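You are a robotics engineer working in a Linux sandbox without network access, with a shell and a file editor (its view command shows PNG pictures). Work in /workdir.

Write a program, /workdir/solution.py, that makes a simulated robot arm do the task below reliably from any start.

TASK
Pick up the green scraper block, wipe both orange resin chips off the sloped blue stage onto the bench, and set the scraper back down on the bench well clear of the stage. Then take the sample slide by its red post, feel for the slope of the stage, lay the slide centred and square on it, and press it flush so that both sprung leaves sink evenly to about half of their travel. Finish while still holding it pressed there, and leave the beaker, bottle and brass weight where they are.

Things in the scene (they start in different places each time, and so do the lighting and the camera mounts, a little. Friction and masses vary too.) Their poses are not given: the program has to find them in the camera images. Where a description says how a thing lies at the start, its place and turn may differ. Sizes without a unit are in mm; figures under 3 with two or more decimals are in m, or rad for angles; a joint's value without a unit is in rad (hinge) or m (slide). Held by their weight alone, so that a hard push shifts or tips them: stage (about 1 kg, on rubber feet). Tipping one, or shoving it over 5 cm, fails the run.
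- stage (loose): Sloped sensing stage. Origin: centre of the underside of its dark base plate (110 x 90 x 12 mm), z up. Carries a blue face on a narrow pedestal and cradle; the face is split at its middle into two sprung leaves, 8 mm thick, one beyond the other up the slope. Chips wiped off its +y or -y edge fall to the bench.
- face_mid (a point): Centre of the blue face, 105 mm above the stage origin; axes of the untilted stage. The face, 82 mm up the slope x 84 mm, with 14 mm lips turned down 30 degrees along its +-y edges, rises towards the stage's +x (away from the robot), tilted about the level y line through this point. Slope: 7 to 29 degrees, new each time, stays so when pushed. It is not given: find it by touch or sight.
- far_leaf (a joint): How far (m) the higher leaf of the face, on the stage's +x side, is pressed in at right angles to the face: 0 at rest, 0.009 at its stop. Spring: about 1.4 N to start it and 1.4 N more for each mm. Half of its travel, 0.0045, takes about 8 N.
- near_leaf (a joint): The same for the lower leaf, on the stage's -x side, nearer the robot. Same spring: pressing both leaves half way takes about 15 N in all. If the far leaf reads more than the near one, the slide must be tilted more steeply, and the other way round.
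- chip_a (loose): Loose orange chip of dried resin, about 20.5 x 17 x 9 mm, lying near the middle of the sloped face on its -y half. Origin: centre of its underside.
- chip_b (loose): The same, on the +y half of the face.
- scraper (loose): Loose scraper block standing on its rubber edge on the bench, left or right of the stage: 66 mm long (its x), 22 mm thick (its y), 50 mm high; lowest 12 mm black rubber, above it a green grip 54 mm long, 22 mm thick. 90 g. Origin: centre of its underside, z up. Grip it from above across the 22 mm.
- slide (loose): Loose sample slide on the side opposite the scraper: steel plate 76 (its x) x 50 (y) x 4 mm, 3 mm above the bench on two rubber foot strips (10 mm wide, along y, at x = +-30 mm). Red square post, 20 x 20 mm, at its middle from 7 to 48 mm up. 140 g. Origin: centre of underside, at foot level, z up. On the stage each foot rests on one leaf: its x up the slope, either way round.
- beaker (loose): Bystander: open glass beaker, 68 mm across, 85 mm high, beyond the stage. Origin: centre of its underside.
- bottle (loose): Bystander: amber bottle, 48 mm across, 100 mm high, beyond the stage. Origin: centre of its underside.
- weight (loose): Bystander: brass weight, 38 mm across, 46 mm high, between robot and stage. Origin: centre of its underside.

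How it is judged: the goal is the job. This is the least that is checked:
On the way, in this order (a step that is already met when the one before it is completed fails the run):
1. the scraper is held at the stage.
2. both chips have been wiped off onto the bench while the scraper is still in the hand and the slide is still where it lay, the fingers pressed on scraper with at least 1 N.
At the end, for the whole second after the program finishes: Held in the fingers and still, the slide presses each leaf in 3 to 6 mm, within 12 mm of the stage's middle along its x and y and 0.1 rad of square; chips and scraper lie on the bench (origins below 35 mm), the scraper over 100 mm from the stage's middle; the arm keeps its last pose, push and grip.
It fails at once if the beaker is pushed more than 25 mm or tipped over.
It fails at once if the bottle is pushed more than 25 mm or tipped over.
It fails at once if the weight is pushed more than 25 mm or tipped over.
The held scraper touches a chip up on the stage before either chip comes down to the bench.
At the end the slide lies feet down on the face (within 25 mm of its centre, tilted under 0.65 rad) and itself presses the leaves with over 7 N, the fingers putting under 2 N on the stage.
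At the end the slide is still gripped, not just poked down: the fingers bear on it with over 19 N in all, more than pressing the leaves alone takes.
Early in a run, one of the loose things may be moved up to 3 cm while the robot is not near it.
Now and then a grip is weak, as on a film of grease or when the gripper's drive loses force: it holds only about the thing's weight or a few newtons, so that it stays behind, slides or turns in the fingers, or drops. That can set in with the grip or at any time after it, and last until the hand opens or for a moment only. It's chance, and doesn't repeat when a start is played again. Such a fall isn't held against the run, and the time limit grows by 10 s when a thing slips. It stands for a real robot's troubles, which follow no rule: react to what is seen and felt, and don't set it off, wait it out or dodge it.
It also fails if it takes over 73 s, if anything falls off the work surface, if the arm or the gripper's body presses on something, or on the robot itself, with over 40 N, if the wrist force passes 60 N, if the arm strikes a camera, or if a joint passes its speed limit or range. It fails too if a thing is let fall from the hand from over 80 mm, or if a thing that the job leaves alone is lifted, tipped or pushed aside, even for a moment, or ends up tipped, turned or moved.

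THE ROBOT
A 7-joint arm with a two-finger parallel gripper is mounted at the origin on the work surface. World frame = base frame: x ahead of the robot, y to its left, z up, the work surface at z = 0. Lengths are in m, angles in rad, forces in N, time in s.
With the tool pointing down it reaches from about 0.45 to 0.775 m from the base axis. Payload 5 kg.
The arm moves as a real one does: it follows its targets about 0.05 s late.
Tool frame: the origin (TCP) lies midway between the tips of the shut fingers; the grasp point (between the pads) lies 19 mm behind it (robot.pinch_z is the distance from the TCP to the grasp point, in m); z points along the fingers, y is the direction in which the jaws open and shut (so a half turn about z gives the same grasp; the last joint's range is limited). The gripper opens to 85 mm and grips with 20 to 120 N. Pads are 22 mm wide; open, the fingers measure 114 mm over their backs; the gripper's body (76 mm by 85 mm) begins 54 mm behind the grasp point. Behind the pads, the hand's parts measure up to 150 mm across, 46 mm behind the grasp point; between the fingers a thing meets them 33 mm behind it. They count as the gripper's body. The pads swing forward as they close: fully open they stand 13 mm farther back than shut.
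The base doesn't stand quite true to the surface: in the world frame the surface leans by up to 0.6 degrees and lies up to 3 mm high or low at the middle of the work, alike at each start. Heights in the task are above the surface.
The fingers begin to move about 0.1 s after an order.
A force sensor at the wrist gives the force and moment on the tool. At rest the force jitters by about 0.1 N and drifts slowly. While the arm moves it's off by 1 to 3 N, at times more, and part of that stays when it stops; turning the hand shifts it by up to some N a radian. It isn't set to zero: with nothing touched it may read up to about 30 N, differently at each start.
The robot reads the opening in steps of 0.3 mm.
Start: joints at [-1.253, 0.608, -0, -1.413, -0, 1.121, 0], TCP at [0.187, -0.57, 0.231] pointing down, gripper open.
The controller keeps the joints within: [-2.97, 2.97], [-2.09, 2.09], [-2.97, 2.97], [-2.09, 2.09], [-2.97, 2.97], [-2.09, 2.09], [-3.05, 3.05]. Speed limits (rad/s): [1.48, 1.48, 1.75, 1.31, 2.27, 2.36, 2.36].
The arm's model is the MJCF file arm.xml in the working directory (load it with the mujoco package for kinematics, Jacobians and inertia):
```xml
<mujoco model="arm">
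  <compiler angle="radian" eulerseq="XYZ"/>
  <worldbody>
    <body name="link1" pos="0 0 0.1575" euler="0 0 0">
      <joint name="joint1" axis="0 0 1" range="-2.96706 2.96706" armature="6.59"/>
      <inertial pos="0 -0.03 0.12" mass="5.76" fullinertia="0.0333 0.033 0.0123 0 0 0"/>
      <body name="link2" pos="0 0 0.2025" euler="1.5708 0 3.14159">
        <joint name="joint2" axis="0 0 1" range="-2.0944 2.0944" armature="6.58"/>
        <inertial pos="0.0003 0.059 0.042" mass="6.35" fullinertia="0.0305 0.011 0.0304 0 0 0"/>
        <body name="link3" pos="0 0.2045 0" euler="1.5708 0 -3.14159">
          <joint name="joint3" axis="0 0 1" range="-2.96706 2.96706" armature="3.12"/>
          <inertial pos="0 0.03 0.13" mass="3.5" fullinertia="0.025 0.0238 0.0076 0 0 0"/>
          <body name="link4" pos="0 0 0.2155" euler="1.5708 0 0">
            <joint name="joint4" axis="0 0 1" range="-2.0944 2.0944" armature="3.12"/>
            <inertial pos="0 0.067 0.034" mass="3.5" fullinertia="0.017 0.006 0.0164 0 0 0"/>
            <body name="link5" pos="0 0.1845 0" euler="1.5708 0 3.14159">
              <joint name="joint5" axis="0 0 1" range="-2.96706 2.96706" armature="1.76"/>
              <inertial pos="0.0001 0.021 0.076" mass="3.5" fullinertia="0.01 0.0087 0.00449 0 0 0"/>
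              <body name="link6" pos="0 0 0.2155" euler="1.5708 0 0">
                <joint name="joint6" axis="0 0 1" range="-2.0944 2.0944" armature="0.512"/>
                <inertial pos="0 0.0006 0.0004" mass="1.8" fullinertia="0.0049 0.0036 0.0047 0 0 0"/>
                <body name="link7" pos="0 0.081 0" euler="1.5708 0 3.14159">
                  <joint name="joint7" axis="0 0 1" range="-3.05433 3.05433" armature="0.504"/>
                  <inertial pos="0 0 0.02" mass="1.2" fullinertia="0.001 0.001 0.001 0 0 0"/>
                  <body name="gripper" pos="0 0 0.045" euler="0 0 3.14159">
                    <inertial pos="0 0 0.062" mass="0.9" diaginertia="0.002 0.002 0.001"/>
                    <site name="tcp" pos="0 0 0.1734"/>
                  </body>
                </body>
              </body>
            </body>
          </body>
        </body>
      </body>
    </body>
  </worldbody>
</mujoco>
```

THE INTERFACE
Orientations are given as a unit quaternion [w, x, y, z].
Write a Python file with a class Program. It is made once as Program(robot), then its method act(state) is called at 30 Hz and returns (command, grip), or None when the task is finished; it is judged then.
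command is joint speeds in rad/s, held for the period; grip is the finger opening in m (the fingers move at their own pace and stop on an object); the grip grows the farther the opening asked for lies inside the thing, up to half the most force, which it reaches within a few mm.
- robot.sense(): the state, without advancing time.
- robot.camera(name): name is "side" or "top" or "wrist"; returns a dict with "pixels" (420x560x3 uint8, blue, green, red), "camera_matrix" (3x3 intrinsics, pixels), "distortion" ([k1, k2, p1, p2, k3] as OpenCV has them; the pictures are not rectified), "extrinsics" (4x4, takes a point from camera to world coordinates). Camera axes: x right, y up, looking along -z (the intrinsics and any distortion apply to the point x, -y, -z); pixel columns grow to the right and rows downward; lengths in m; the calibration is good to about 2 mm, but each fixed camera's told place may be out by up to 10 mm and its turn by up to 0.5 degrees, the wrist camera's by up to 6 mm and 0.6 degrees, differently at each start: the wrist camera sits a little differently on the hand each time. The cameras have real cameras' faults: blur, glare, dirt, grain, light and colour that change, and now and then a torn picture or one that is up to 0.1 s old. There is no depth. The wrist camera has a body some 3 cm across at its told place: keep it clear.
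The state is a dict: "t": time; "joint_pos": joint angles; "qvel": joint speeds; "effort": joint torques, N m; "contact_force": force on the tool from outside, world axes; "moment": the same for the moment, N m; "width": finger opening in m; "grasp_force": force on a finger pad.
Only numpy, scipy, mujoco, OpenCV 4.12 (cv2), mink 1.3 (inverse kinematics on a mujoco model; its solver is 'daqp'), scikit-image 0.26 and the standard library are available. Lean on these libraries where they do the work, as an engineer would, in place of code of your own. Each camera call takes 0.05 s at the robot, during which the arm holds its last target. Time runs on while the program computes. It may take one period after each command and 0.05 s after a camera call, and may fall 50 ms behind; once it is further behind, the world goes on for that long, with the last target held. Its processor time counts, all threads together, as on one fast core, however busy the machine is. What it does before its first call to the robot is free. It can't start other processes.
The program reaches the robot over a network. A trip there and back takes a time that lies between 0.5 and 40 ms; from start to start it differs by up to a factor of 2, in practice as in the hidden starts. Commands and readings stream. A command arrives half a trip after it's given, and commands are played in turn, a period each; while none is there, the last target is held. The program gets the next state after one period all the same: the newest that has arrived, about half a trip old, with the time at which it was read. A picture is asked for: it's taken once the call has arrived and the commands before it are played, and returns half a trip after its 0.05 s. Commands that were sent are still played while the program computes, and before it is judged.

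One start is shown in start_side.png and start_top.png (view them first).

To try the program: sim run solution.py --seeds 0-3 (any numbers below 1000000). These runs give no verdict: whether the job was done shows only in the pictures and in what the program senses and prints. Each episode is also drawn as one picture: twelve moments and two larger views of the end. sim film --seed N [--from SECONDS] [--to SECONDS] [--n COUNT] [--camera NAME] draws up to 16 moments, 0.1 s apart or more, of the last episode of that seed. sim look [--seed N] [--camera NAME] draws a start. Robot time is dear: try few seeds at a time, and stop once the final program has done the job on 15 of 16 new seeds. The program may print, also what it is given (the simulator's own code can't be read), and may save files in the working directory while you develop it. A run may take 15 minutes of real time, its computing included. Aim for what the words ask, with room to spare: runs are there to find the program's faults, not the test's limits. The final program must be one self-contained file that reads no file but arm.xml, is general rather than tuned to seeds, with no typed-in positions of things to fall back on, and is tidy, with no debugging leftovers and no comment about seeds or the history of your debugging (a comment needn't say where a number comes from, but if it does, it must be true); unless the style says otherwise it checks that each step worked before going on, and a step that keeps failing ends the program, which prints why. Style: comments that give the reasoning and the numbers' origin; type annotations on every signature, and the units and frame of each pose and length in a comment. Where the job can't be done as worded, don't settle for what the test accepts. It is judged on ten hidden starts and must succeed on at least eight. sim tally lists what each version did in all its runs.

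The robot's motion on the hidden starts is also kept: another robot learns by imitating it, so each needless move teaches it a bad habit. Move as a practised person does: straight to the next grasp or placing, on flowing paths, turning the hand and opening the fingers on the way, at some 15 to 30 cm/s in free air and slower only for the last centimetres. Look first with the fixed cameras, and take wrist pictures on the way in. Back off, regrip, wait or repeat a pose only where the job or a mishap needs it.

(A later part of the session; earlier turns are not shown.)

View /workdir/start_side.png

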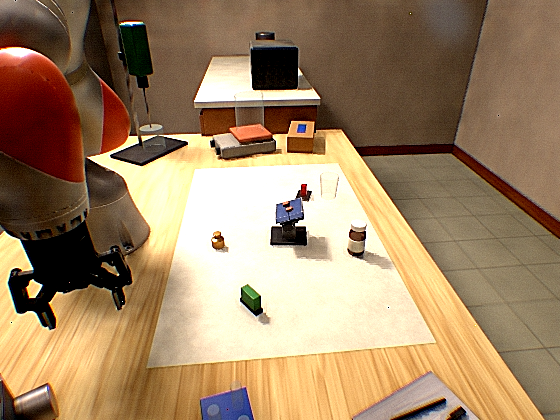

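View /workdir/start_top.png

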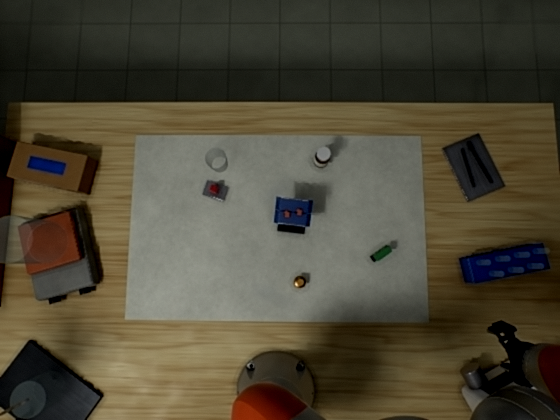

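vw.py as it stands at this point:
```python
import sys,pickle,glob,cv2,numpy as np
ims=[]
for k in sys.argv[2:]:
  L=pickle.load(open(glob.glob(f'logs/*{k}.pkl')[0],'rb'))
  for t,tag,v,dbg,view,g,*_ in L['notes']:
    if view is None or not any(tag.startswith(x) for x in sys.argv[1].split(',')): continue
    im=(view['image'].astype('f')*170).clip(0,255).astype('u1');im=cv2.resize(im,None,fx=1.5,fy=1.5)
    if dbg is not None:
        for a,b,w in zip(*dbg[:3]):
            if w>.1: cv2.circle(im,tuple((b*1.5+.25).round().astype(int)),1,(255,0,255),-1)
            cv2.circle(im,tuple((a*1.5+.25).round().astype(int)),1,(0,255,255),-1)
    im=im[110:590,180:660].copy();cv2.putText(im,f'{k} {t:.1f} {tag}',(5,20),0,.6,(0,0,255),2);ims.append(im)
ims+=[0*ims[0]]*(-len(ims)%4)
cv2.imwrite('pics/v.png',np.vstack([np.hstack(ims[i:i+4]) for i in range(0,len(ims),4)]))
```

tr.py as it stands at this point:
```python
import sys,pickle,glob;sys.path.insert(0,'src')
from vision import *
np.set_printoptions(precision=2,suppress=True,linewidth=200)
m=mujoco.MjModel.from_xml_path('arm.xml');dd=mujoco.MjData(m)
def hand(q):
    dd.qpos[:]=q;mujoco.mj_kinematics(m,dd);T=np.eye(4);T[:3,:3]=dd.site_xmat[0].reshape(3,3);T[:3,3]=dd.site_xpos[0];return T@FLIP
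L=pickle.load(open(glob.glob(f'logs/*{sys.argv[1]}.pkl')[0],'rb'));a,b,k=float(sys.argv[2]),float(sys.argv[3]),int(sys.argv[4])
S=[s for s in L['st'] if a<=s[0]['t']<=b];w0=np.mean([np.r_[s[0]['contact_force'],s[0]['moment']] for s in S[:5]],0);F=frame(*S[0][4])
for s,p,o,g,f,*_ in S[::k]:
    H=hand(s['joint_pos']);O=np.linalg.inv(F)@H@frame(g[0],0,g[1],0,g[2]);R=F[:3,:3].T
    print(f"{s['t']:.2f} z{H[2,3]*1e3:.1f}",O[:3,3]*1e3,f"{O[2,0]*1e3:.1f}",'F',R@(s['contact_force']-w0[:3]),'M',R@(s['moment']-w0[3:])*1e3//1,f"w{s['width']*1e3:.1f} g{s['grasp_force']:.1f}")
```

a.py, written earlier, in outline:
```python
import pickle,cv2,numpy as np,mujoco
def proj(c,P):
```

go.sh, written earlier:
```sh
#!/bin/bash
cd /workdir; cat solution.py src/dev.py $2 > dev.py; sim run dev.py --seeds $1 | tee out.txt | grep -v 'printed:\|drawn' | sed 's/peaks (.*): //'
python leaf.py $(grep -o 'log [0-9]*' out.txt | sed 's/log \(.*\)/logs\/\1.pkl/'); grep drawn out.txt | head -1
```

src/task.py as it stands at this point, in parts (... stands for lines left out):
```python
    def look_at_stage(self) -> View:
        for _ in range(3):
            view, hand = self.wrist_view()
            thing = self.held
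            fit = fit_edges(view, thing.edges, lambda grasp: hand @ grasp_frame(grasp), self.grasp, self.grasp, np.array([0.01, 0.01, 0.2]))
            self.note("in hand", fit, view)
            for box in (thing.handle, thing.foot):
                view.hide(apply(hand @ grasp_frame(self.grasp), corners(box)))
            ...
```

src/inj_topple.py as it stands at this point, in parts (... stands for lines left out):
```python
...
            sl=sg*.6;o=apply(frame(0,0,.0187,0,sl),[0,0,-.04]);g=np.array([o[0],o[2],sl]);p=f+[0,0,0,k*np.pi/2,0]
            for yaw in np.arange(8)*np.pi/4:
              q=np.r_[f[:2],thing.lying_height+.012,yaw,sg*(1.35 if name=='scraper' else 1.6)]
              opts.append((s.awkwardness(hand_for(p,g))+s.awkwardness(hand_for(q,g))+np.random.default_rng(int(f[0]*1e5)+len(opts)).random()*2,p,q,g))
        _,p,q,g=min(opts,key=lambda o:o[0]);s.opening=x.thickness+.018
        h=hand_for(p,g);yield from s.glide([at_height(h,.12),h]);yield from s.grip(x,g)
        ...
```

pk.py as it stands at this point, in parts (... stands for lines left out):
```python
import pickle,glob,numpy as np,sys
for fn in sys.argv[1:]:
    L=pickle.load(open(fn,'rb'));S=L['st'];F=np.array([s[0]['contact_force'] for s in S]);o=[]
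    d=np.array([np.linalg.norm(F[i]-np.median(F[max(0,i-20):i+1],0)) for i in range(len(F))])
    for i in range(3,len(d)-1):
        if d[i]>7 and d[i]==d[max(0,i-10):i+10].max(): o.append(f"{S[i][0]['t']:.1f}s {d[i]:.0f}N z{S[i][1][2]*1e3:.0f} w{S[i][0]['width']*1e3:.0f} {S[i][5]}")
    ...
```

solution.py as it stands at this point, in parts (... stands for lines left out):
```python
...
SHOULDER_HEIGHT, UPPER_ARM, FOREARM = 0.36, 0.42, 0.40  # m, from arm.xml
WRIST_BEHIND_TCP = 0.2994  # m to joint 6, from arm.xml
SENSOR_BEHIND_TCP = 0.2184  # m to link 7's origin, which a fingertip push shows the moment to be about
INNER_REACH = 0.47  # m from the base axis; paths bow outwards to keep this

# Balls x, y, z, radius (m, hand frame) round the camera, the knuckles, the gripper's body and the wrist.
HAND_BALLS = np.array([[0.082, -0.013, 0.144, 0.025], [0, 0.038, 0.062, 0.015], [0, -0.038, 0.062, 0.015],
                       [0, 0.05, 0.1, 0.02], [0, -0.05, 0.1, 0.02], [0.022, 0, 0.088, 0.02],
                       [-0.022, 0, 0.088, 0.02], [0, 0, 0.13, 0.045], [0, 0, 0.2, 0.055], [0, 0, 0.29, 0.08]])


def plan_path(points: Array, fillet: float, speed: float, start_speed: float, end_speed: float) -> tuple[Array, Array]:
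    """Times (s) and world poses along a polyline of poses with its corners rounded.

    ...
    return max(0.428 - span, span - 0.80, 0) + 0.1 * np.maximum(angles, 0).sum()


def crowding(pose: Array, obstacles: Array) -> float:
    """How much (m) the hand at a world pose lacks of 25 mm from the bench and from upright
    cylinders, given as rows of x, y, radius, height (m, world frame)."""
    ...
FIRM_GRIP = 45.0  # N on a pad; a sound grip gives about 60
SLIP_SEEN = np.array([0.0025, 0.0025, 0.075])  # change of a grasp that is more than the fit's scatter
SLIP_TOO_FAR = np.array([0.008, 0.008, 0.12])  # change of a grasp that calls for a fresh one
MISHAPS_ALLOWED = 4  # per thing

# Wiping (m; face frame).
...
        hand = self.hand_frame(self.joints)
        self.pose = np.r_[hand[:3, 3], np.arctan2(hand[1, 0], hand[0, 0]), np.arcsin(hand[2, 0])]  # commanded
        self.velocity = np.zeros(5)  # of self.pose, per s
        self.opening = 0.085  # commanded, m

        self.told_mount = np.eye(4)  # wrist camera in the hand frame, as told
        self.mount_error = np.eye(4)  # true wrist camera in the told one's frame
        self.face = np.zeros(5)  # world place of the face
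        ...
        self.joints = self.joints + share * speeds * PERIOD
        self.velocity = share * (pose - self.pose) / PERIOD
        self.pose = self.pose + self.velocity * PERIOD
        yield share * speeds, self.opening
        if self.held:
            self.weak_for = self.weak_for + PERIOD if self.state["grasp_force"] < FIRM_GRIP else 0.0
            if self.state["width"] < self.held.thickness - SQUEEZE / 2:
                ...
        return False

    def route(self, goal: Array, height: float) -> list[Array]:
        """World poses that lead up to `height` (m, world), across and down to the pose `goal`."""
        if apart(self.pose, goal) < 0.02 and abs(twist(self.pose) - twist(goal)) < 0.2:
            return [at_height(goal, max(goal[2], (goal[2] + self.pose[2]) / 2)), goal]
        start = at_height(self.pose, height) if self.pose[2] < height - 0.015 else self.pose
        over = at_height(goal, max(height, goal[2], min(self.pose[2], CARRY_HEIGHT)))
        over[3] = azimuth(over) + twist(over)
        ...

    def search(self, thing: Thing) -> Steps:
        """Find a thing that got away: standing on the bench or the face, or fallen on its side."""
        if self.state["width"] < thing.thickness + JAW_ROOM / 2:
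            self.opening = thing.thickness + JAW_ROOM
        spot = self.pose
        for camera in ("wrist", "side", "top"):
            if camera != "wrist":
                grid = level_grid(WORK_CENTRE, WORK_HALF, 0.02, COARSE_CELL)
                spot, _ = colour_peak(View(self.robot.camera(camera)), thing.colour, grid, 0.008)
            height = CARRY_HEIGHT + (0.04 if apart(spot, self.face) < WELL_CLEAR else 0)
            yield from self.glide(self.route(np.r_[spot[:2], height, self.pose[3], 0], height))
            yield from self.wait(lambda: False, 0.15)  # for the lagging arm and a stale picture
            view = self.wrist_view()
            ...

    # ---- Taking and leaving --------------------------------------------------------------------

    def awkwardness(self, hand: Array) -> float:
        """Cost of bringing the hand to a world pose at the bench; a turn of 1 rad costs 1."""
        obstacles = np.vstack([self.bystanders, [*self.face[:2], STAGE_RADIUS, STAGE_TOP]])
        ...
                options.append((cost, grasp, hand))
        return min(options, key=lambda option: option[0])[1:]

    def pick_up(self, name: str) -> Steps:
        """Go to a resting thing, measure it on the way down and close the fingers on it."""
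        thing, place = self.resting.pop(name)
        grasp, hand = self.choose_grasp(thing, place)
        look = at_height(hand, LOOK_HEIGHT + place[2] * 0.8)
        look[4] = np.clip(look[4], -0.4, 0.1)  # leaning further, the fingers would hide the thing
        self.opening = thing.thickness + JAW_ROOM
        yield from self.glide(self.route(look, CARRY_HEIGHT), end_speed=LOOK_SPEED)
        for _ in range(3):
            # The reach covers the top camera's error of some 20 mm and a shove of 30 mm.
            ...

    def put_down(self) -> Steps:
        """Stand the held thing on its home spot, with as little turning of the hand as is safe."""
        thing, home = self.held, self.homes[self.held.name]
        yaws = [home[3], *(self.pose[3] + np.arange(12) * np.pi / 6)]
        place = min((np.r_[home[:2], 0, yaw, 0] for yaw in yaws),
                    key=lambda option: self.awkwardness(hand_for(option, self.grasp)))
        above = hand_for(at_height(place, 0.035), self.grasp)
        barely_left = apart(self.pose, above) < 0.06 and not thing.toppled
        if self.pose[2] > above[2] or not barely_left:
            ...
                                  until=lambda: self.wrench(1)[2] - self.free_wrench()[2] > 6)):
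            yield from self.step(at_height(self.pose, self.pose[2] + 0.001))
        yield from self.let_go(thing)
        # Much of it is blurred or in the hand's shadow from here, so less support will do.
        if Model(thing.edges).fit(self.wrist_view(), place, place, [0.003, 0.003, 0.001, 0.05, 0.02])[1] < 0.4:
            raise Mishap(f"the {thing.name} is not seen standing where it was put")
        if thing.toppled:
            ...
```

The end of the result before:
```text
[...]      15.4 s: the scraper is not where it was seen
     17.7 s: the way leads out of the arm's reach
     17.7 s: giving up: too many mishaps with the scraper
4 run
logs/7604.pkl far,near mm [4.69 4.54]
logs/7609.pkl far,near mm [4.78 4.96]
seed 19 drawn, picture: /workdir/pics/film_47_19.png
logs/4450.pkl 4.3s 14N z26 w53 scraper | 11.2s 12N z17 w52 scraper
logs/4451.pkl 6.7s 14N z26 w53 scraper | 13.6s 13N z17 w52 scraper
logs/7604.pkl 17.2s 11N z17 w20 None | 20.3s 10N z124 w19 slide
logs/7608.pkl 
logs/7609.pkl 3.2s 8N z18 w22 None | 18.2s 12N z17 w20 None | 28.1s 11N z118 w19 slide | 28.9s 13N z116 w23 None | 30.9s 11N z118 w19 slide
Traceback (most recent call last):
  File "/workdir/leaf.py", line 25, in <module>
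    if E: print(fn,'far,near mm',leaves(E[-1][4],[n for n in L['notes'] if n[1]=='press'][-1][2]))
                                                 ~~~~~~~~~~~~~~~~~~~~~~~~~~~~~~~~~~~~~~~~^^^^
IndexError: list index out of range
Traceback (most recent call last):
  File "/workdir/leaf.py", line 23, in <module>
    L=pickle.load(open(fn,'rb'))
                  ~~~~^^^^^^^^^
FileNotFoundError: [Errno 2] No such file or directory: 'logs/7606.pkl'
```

```bash
cd /workdir; for k in 4450 4451 7608 7609; do echo == $k; sed -n '/INJECTED/,$p' logs/$k.txt; done; python vw.py "see_grasp,put_down,locate_thing" 4450; sim film --seed 21 --from 7 --to 12.5 --n 12 --camera top
```

View /workdir/pics/v.png

View /workdir/pics/film_47_21.png

```text
== 4450
7.64 ** INJECTED topple
9.11 locate_thing [ 470.9 -317.4   -0.   750.5    0.1] 0.52
9.11 locate_thing [ 449.4 -294.2   11.  2322.9 1570.9] 0.81
9.98 locate_thing [ 449.5 -294.5   11.3 2322.9 1570.7] 0.97
10.97 grip [ -20.6  -19.3 -959.9  468.6 -314.9   15.3 -818.7 -610.8] 
11.23 ** standing the fallen scraper up
14.30 see_grasp [ -20.7  -17.8 -963.5] 0.95
14.30 see_grasp [ -20.6  -17.8 -959.9] 0.95
15.08 put_down [ 445.5 -293.     1.  1260.4  -14.5] 0.92
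17.44 locate_thing [ 369.3 -256.1   -0.  1256.8   -0. ] 0.27
17.44 locate_thing [ 371.4 -257.    -0.  1260.5   -0. ] 0.27
17.44 locate_thing [ 371.8 -257.1   -0.  1257.2   -0. ] 0.27
17.44 ** the scraper is not where it was seen
18.36 locate_thing [ 356.9 -284.7    0.  2695.9   -0. ] 0.13
18.36 locate_thing [ 372.8 -302.1   11.  5975.1 1570.8] 0.11
19.78 locate_thing [ 313.1  -78.8    0.  2673.2   -0. ] 0.13
19.78 locate_thing [ 330.8  -92.9   11.  5974.9 1570.8] 0.11
21.77 locate_thing [ 666.6 -106.2   -0.1 2874.2    0. ] 0.18
21.77 locate_thing [ 688.3 -108.8   11.  5971.9 1570.8] 0.12
21.77 ** giving up: the scraper is not to be found lying in a way that the hand can take it
21.77 end [ 756.  -104.   170.  -295.1    0. ] 
== 4451
10.07 ** INJECTED topple
11.54 locate_thing [ 388.4  388.8   -0.  2344.     0.1] 0.52
11.54 locate_thing [ 365.1  366.4   11.  3912.8 1570.8] 0.79
12.37 locate_thing [ 365.4  366.3   11.3 3912.4 1570.7] 1.0
13.35 grip [ -20.6  -19.3 -959.9  385.5  385.8   15.3  770.9 -610.8] 
13.62 ** standing the fallen scraper up
16.52 see_grasp [ -20.1  -17.2 -962.4] 1.0
16.52 see_grasp [ -19.9  -17.  -959.9] 1.0
17.33 put_down [ 362.4  362.9    1.2 5484.6  -29.2] 0.96
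19.79 locate_thing [ 297.2  298.3   -0.  2119.3   -0. ] 0.11
19.79 locate_thing [ 291.7  301.1    0.  2332.9   -0. ] 0.15
19.79 locate_thing [ 294.1  299.     0.  2331.2    0. ] 0.13
19.79 ** the scraper is not where it was seen
20.72 locate_thing [ 307.7  266.1   -0.  2339.5    0. ] 0.23
20.72 locate_thing [ 281.5  229.3   11.  3919.4 1570.8] 0.26
24.12 ** the way leads out of the arm's reach
24.25 locate_thing [ 678.3 -406.2    0.   281.5    0. ] 0.08
24.25 locate_thing [ 697.  -395.9   11.   762.6 1570.8] 0.15
25.43 ** the way leads out of the arm's reach
25.43 ** giving up: too many mishaps with the scraper
25.43 end [ 802.1 -137.7  170.   770.9    0. ] 
== 7608
6.00 ** INJECTED drop
6.23 ** the grip on the scraper has gone weak
6.43 ** the scraper has slipped out of the fingers
6.80 locate_thing [580.4 268.5  -0.  525.3  -0.1] 0.4
6.80 locate_thing [ 582.8  240.3   10.9 4966.9 1570.8] 0.81
7.98 locate_thing [ 582.8  240.2   10.9 4962.3 1570.8] 0.73
9.84 grip [   12.8   -25.2   610.9   575.9   267.3    14.9 -1320.9   959.9] 
10.11 ** standing the fallen scraper up
12.78 see_grasp [ 13.  -24.2 578.3] 0.94
12.78 see_grasp [ 13.7 -23.7 610.9] 0.97
13.56 put_down [  521.8   334.4    -0.9 -1326.3     5.2] 0.94
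15.38 locate_thing [471.9 303.7   0.1 264.1   0. ] 0.1
15.38 locate_thing [472.3 305.9   0.1 260.4   0. ] 0.1
15.38 locate_thing [473.8 301.3   0.1 270.8   0. ] 0.13
15.38 ** the scraper is not where it was seen
16.27 locate_thing [480.6 289.4  -0.  252.9  -0. ] 0.12
16.27 locate_thing [ 470.3  252.9   11.  4593.6 1570.8] 0.14
17.71 ** the way leads out of the arm's reach
17.71 ** giving up: too many mishaps with the scraper
17.71 end [692.7 413.1 170.  249.9   0. ] 
== 7609
3.89 ** INJECTED drop
4.12 ** the grip on the scraper has gone weak
4.33 ** the scraper has slipped out of the fingers
4.99 locate_thing [ 544.4 -278.2   -0.1 2648.5   -0.1] 0.75
4.99 locate_thing [ 542.  -246.4   11.  1479.7 1570.8] 0.25
5.82 locate_thing [ 545.1 -277.8    0.  2647.5   -0.1] 0.97
6.63 grip [   9.9  -15.9  279.3  540.5 -275.3   18.1 -494.1 -279.1] 
8.50 see_grasp [ 10.6 -14.8 278.4] 0.98
8.50 see_grasp [ 10.6 -14.8 279.3] 0.98
8.50 locate_face [504.7  28.2 105.2  12.5 279. ] 0.92
8.50 sweep [ -1.  690.  -21.  -29.5  12.   30.5] 
10.99 see_grasp [ 10.4 -15.1 273.4] 1.0
10.99 see_grasp [ 10.6 -15.  279.3] 1.0
10.99 locate_face [504.7  28.1 105.3  12.  281. ] 0.95
10.99 ** the face is bare
12.71 see_grasp [  9.8 -15.8 258.4] 1.0
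12.71 see_grasp [ 10.4 -15.3 279.3] 1.0
13.53 put_down [ 523.5 -365.5   -0.2 5778.5  -20.2] 0.96
17.15 locate_thing [452.8 388.4  -0.1 704.7  -0.1] 0.92
17.97 grip [  1.3 -17.3  34.9 452.3 388.   17.2 704.7 -35. ] 
19.23 ** INJECTED drop
19.70 ** the slide has slipped out of the fingers
20.60 locate_thing [488.6 231.    0.  858.5  -0. ] 0.93
20.60 locate_thing [ 503.4  218.6   26.  5593.9 1919.9] 0.54
21.60 locate_thing [ 489.2  230.2   -0.  4009.1    0.1] 0.95
22.43 grip [  1.3 -17.3  34.9 488.8 229.7  17.3 867.5 -35. ] 
24.09 see_grasp [  2.5 -15.3  -3.2] 0.88
24.09 see_grasp [  1.9 -17.6  34.9] 0.9
24.09 locate_face [504.5  28.  104.9  13.8 278.7] 0.99
24.84 press [504.6  28.1 105.   13.1 278.9] 
25.98 see_grasp [  2.1 -10.9  -9.3] 0.91
25.98 see_grasp [  1.4 -13.6  34.9] 0.83
25.98 ** the slide does not hold in the fingers; gripping it afresh on the face
26.43 grip [  1.3 -17.3  34.9 499.2  28.  121.5  13.1 243.9] 
27.06 see_grasp [  1.7 -15.5 -10.8] 0.89
27.06 see_grasp [  0.7 -18.7  34.9] 0.8
27.06 press [504.6  28.1 105.   13.1 278.9] 
28.75 see_grasp [ 1.4 -9.9  2.8] 0.9
28.75 see_grasp [  0.9 -11.7  34.9] 0.91
28.75 ** the slide does not hold in the fingers; gripping it afresh on the face
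29.27 grip [  1.3 -17.3  34.9 499.2  28.  121.5  13.1 243.9] 
29.90 see_grasp [  1.6 -15.5  -6.7] 0.91
29.90 see_grasp [  0.9 -18.2  34.9] 0.77
29.90 press [504.6  28.1 105.   13.1 278.9] 
31.62 ** the slide is pressed with 15.2 N and 0.01 N m at a slope of 16.3 degrees
31.62 end [500.5  28.  116.6  13.1 249.5] 
picture: /workdir/pics/part_0_21.png
```

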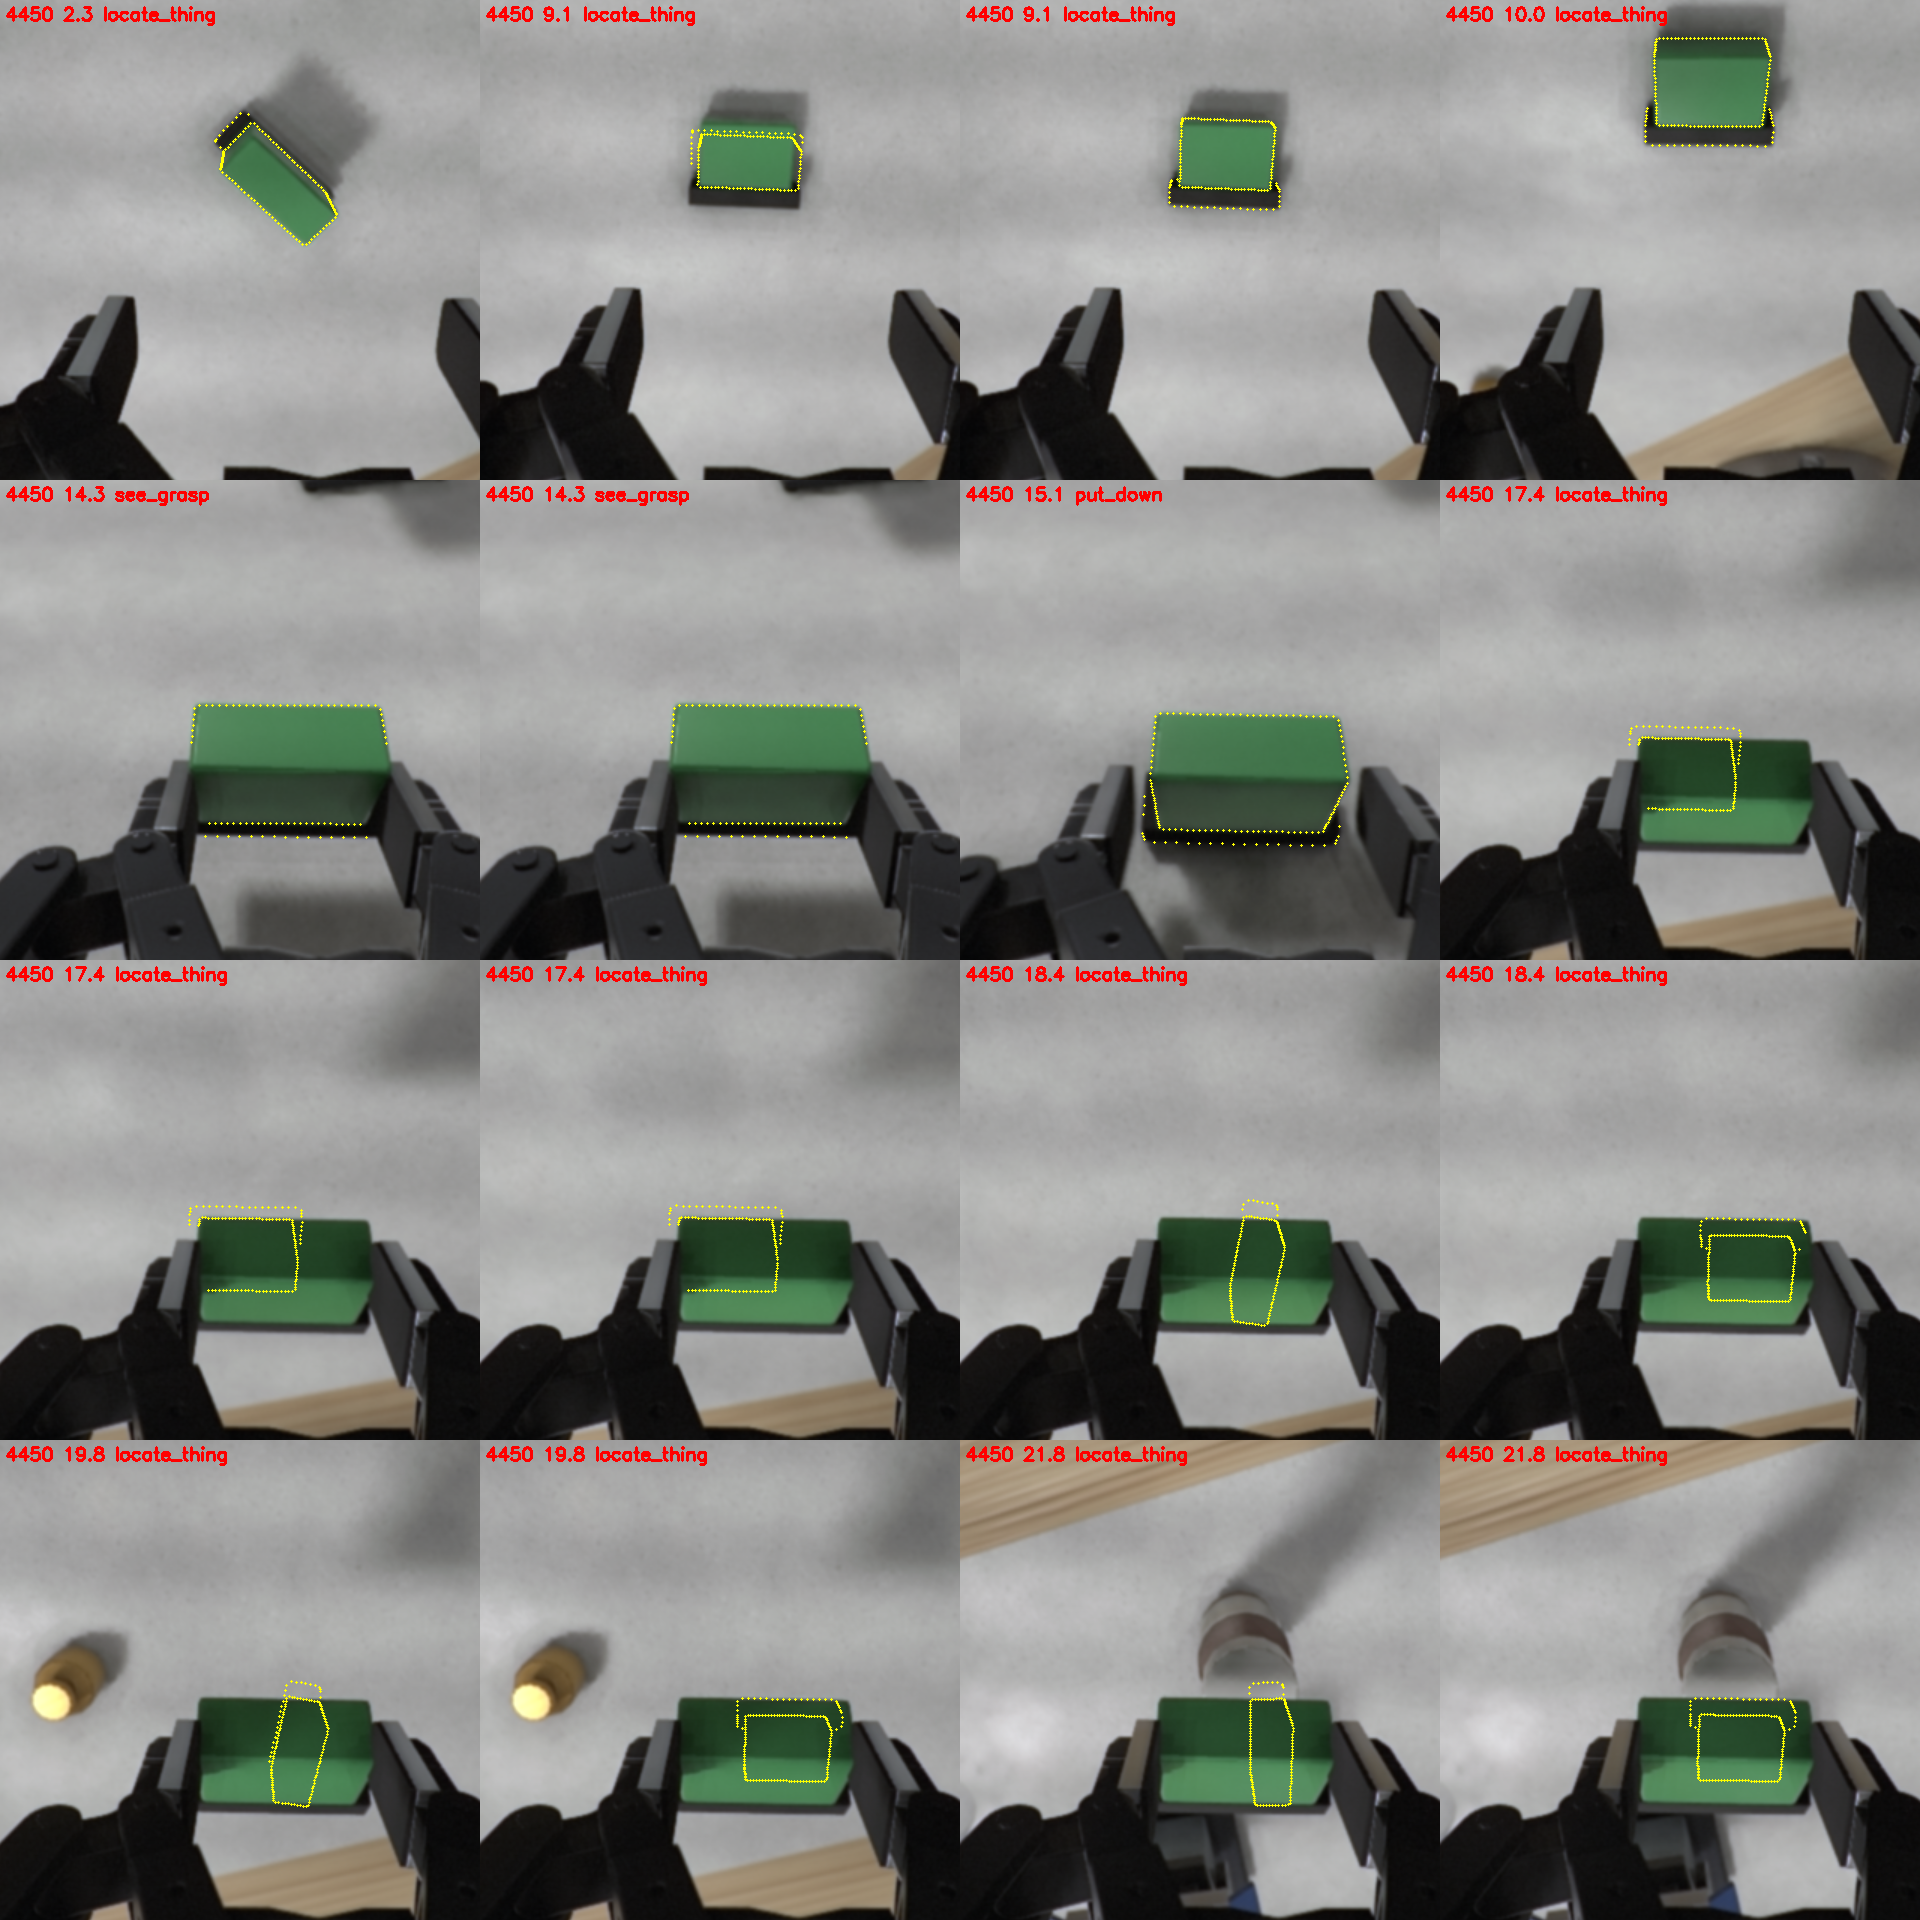

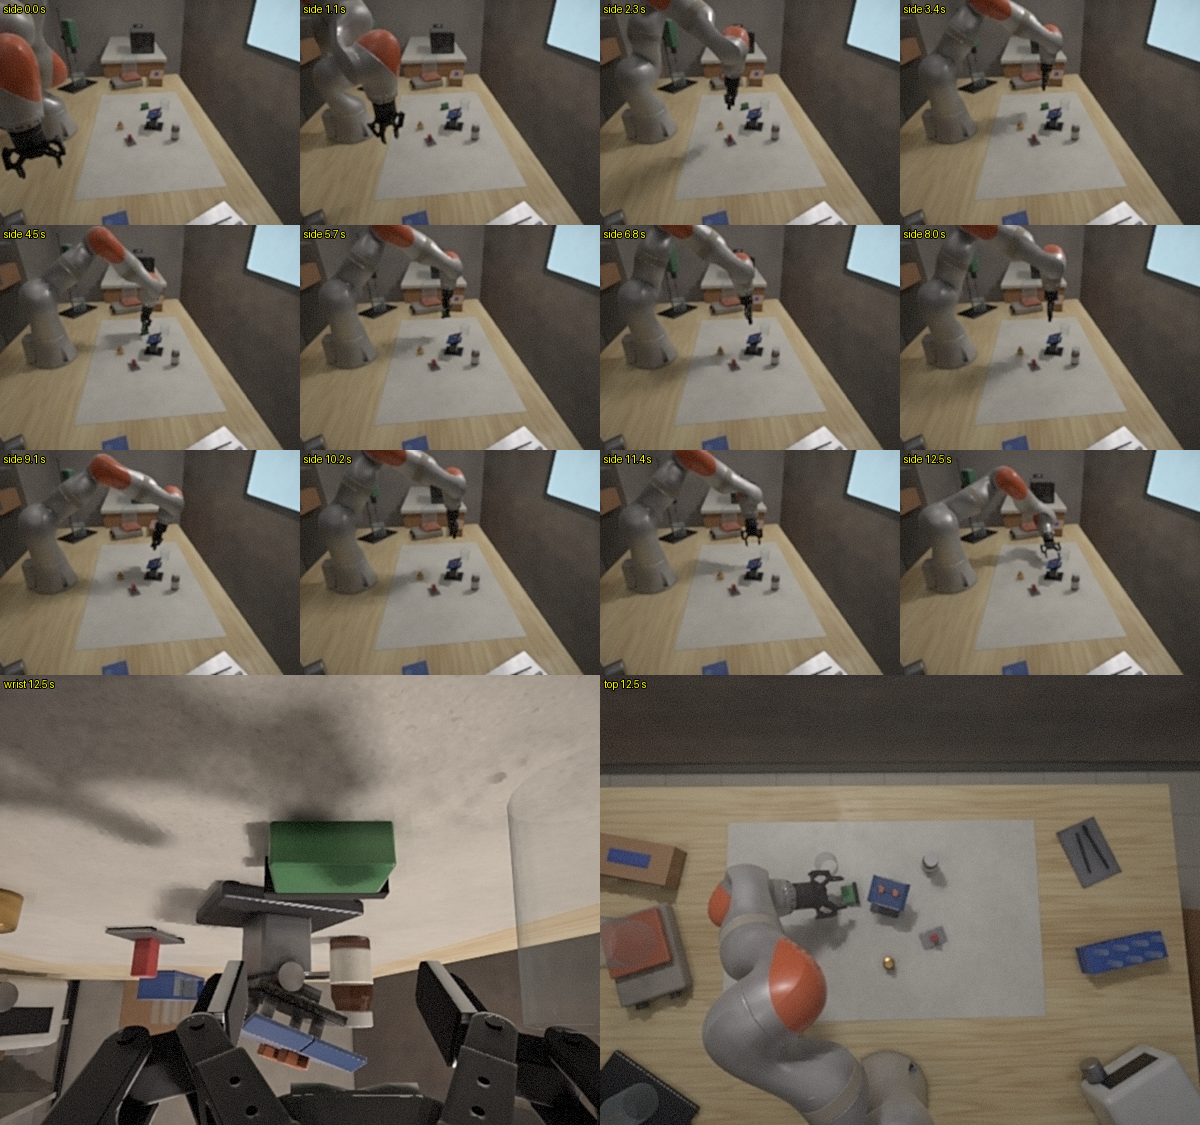

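```bash
cd /workdir; python tr.py 7609 24.9 29 4 | cut -c1-120 | awk '{print $1,$(NF-1),$NF, $8,$9,$10,$11}' | tr '\n' ';' ; python - <<'E'
s=open('solution.py').read()
def rep(a,b):
    global s
    assert s.count(a)==1,a
    s=s.replace(a,b)
a=s.index("# Balls x, y, z");b=s.index("def plan_path")
s=s[:a].rstrip()+"\n\n\n"+s[b:]
a=s.index("def crowding");b=s.index("# ----",a)
s=s[:a]+'''def clearance(pose: Array, opening: float, obstacles: Array) -> float:
    """Gap (m) from the hand behind its fingers, at a world pose and opening (m), to the bench and
    to upright cylinders, given as rows of x, y, radius, height (m, world frame)."""
    knuckle = opening / 2 + 0.018
    # Balls x, y, z, radius (m, hand frame) round the camera, the links, the gripper's body and the wrist.
    balls = np.array([[0.082, -0.013, 0.144, 0.025], [0, knuckle, 0.062, 0.015], [0, -knuckle, 0.062, 0.015],
                      [0, 0.05, 0.1, 0.02], [0, -0.05, 0.1, 0.02], [0.022, 0, 0.088, 0.02], [-0.022, 0, 0.088, 0.02],
                      [0, 0, 0.13, 0.045], [0, 0, 0.2, 0.055], [0, 0, 0.29, 0.08]])
    centres = apply(pose_frame(pose), balls[:, :3])[:, None]
    aside = np.linalg.norm(centres[..., :2] - obstacles[:, :2], axis=-1) - obstacles[:, 2]
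    above = centres[..., 2] - obstacles[:, 3]
    gaps = np.minimum(np.hypot(np.maximum(aside, 0), np.maximum(above, 0)), centres[..., 2])
    return float(np.min(gaps - balls[:, 3:]))


'''+s[b:]
a=s.index("    def awkwardness");b=s.index("    def pick_up")
s=s[:a]+'''    def awkwardness(self, thing: Thing, hand: Array) -> float:
        """Cost of having the hand, open about a thing, at a world pose on the bench.

        Turning 1 rad costs 1, as much as 5 mm of strain, or of 25 mm of clearance lacking.
        """
        obstacles = np.vstack([self.bystanders, [*self.face[:2], STAGE_RADIUS, STAGE_TOP]])
        crowding = max(0.025 - clearance(hand, thing.thickness + JAW_ROOM, obstacles), 0)
        return 200 * (strain(hand) + strain(at_height(hand, CARRY_HEIGHT)) + crowding) + abs(twist(hand) - twist(self.pose))

    def choose_standing(self, thing: Thing, grasp: Array) -> tuple[float, Array]:
        """The least awkward world place on its home spot for a thing held with `grasp`, after its cost."""
        home = self.homes[thing.name]
        places = [np.r_[home[:2], 0, yaw, 0] for yaw in (home[3], *(self.pose[3] + np.arange(12) * np.pi / 6))]
        return min(((self.awkwardness(thing, hand_for(place, grasp)), place) for place in places), key=lambda pair: pair[0])

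    def choose_grasp(self, thing: Thing, place: Array) -> tuple[Array, Array]:
        """The grasp, and the world pose of the hand, with which to take a thing from a world place.

        The arm cannot lean the hand square to a steep face near its base. So the hand takes the
        thing at a slant, which leaves it that much less to lean at the stage. A fallen thing is
        taken at a slant of about half its fall, to be stood up with the hand leaning the other way.
        """
        face = self.face if self.face_fits else np.r_[self.face[:4], SLOPE_MOST]
        options = []
        for sign in (1, -1):
            turned = np.r_[place[:3], place[3] + (sign < 0) * np.pi, sign * place[4]]
            # `point` (m, thing's frame) goes `behind` (m) the TCP. On a fallen thing it lies to the
            # handle's upper side, so that the fingertips miss the bench.
            if thing.toppled:
                slants, behind = np.sign(turned[4]) * np.radians([35, 45, 55, 65]), 0.0
                point = np.array([0.004 * np.sign(turned[4]), 0, 0.028])
            else:
                slants, behind = np.radians(np.arange(0, 23, 2)), self.robot.pinch_z
                point = np.array([0, 0, GRIP_HEIGHT])
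            for slant in slants:
                grasp = np.r_[apply(frame(0, 0, behind, 0, slant), -point)[::2], slant]
                hand = hand_for(turned, grasp)
                if thing.toppled:
                    later = self.choose_standing(thing, grasp)[0] / 2
                else:
                    later = 100 * max(strain(hand_for(on_face(face, 0, y, 0), grasp)) for y in (-LIP_Y, LIP_Y))
                    later += abs(twist(hand) - twist(face)) + slant
                options.append((self.awkwardness(thing, hand) + later, grasp, hand))
        return min(options, key=lambda option: option[0])[1:]

'''+s[b:]
rep('''        thing, home = self.held, self.homes[self.held.name]
        yaws = [home[3], *(self.pose[3] + np.arange(12) * np.pi / 6)]
        place = min((np.r_[home[:2], 0, yaw, 0] for yaw in yaws),
                    key=lambda option: self.awkwardness(hand_for(option, self.grasp)))
''','''        thing = self.held
        _, place = self.choose_standing(thing, self.grasp)
''')
rep('''        self.opening = thing.thickness + JAW_ROOM
        yield from self.glide(self.route(look, CARRY_HEIGHT), end_speed=LOOK_SPEED)
''','''        self.opening_aloft = thing.thickness + JAW_ROOM
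        yield from self.glide(self.route(look, CARRY_HEIGHT), end_speed=LOOK_SPEED)
''')
rep('''        self.opening = 0.085  # commanded, m
''','''        self.opening = 0.085  # commanded, m
        self.opening_aloft: Optional[float] = None  # m; to be taken up once the fingers are above the things
''')
rep('''        yield share * speeds, self.opening
''','''        if self.opening_aloft and self.pose[2] > LOOK_HEIGHT / 2:
            self.opening, self.opening_aloft = self.opening_aloft, None
        yield share * speeds, self.opening
''')
rep('''        if self.state["width"] < thing.thickness + JAW_ROOM / 2:
            self.opening = thing.thickness + JAW_ROOM
''','''        self.opening = max(self.opening, thing.thickness + JAW_ROOM)
''')
rep('''                spot, _ = colour_peak(View(self.robot.camera(camera)), thing.colour, grid, 0.008)
''','''                spot, strength = colour_peak(View(self.robot.camera(camera)), thing.colour, grid, 0.008)
                if strength < FAINT_TINT:
                    continue
            stand = spot[:2] * np.clip(np.hypot(*spot[:2]), INNER_REACH, OUTER_REACH) / np.hypot(*spot[:2])
''')
rep("np.r_[spot[:2], height, self.pose[3], 0], height))","np.r_[stand, height, self.pose[3], 0], height))")
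rep("INNER_REACH = 0.47  # m from the base axis; paths bow outwards to keep this","INNER_REACH, OUTER_REACH = 0.47, 0.75  # m from the base axis; inside the task's range for an upright hand")
rep('''"""World poses that lead up to `height` (m, world), across and down to the pose `goal`."""''','''"""World poses that lead up to `height` (m, world), across and down to the pose `goal`.

        The way across bows outwards if it would pass too near the arm's base.
        """''')
rep("MISHAPS_ALLOWED = 4","MISHAPS_ALLOWED = 5")
rep("        # Much of it is blurred or in the hand's shadow from here, so less support will do.\n","        # The fingers hide much of it from here, so less support will do.\n")
open('solution.py','w').write(s)
s=open('src/inj_topple.py').read().replace("s.awkwardness(","s.awkwardness(x,");open('src/inj_topple.py','w').write(s)
s=open('leaf.py').read().replace("    L=pickle.load(open(fn,'rb'))\n","    if not glob.glob(fn): continue\n    L=pickle.load(open(fn,'rb'))\n").replace("if E:","if E and any(n[1]=='press' for n in L['notes']):");open('leaf.py','w').write(s)
E
rm logs/*; ./go.sh 17-18 src/inj_topple.py; python pk.py logs/*.pkl;  ./go.sh 21-22 src/inj_drop.py; python pk.py logs/*.pkl
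```

```text
24.91 w19.2 g49.8 [ 0.22 0.48 -1.29];25.04 w19.2 g49.8 [-0.54 -0.08 0.43] M;25.18 w19.2 g49.8 [0.11 0.46 0.17] M;25.31 w19.2 g49.8 [ 0.53 -0.08 -0.05];25.44 w19.2 g49.8 [ 0.18 -0.41 0.42];25.57 w19.2 g49.9 [0.04 0.16 5.3 ];25.71 w19.2 g49.8 F [0.63 0.17 6.56];25.84 w19.2 g49.8 F [ 0.81 -0.01;25.98 w19.5 g49.8 F [0.92 0.39 6.76];26.16 w22.9 g0.0 F [ 0.57 -0.36;26.29 w37.9 g0.0 F [ 0.62 -0.37;26.43 w37.9 g0.0 F [ 0.5 -0.09;26.56 w34.5 g0.0 F [0.72 0.01 1.54];26.69 w19.2 g59.3 [0.81 0.01 2.7 ];26.82 w19.2 g59.2 [0.32 0.13 0.19] M;26.96 w19.2 g59.2 [-0.08 0.02 0.95] M;27.15 w19.2 g59.2 F [0.5 0.16 0.84];27.28 w19.2 g59.2 [ 0.05 -0.44 0.48];27.42 w19.2 g59.2 [-0.13 0.15 1.24] M;27.55 w19.2 g59.2 [-0.07 0.46 0.38] M;27.68 w19.2 g59.2 [0.29 0.41 0.64] M;27.82 w19.2 g59.9 [0.09 0.61 5.04] M;27.95 w19.2 g60.5 [-1.04 0.19 9.44] M;28.08 w19.2 g60.9 [-1.25 -0.2 12.68] M;28.22 w19.2 g61.0 [-0.95 0.27 13.84] M;28.35 w19.2 g61.0 [-1.57 -0.08 15.08] M;28.48 w19.2 g61.1 [-1.91 0.37 15.12] M;28.62 w19.2 g61.1 [-1.57 0.39 15.63] M;28.75 w19.8 g14.7 F [0.83 0.73 4.01];28.93 w23.5 g0.0 -22.6 F [0.87 0.6;seed 17: stopped at 38.05 s: the program stopped with an error, or used up its computing time (38.05 s, 0.25 s of it while the program computed)
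  {'wrist_N': 13.43, 'joint_speed': 0.85}
    Traceback (most recent call last):
      File "/workdir/dev.py", line 1198, in act
        s.note('end',s.pose,view=s.wrist_view());_pk.dump(s.L,open(f'logs/{s.id}.pkl','wb'));open(f'logs/{s.id}.txt','w').write('\n'.join(s.L['txt'])+'\n')
                                                 ~~~~~~~~^^^^^^^^^^^^^^^^^^^^^^^^^^^^^^^^^^^
    OSError: [Errno 27] File too large
    log 14179
      7.6 s: INJECTED topple
     11.3 s: standing the fallen scraper up
     20.1 s: the stage's face cannot be made out
     26.0 s: the stage's face cannot be made out
     31.9 s: the stage's face cannot be made out
     37.8 s: the stage's face cannot be made out
     37.8 s: giving up: too many mishaps with the scraper
seed 18: ran (57.13 s, 0.25 s of it while the program computed)
  {'wrist_N': 14.29, 'joint_speed': 0.84}
    log 14182
     10.1 s: INJECTED topple
     13.7 s: standing the fallen scraper up
     25.4 s: the face is bare
     36.9 s: INJECTED topple
     39.9 s: the slide is not where it was seen
     43.5 s: standing the fallen slide up
     52.5 s: the slide has moved 3 mm and turned 0.08 rad in the fingers
     55.8 s: the slide is pressed with 15.3 N and -0.04 N m at a slope of 31.8 degrees
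2 run
seed 17 drawn, picture: /workdir/pics/film_49_17.png
seed 21: ran (38.84 s, 0.17 s of it while the program computed)
  {'wrist_N': 16.11, 'joint_speed': 0.84}
    log 18199
      6.4 s: INJECTED drop
      6.9 s: the scraper has slipped out of the fingers
     10.6 s: standing the fallen scraper up
     22.8 s: the face is bare
     29.7 s: INJECTED drop
     30.2 s: the slide has slipped out of the fingers
     37.5 s: the slide is pressed with 15.0 N and -0.03 N m at a slope of 20.8 degrees
seed 22: ran (36.98 s, 0.11 s of it while the program computed)
  {'wrist_N': 14.84, 'joint_speed': 0.81}
    log 18201
      6.0 s: INJECTED drop
      6.2 s: the grip on the scraper has gone weak
      6.4 s: the scraper has slipped out of the fingers
     10.1 s: standing the fallen scraper up
     20.6 s: the face is bare
     28.8 s: INJECTED drop
     29.3 s: the slide has slipped out of the fingers
     35.6 s: the slide is pressed with 15.1 N and 0.05 N m at a slope of 17.6 degrees
2 run
logs/18199.pkl far,near mm [6.64 5.76]
logs/18201.pkl far,near mm [5.02 5.35]
seed 21 drawn, picture: /workdir/pics/film_51_21.png
Traceback (most recent call last):
  File "/workdir/leaf.py", line 24, in <module>
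    L=pickle.load(open(fn,'rb'))
_pickle.UnpicklingError: pickle data was truncated
Traceback (most recent call last):
  File "/workdir/pk.py", line 3, in <module>
    L=pickle.load(open(fn,'rb'));S=L['st'];F=np.array([s[0]['contact_force'] for s in S]);o=[]
_pickle.UnpicklingError: pickle data was truncated
Traceback (most recent call last):
  File "/workdir/pk.py", line 3, in <module>
    L=pickle.load(open(fn,'rb'));S=L['st'];F=np.array([s[0]['contact_force'] for s in S]);o=[]
_pickle.UnpicklingError: pickle data was truncated
```

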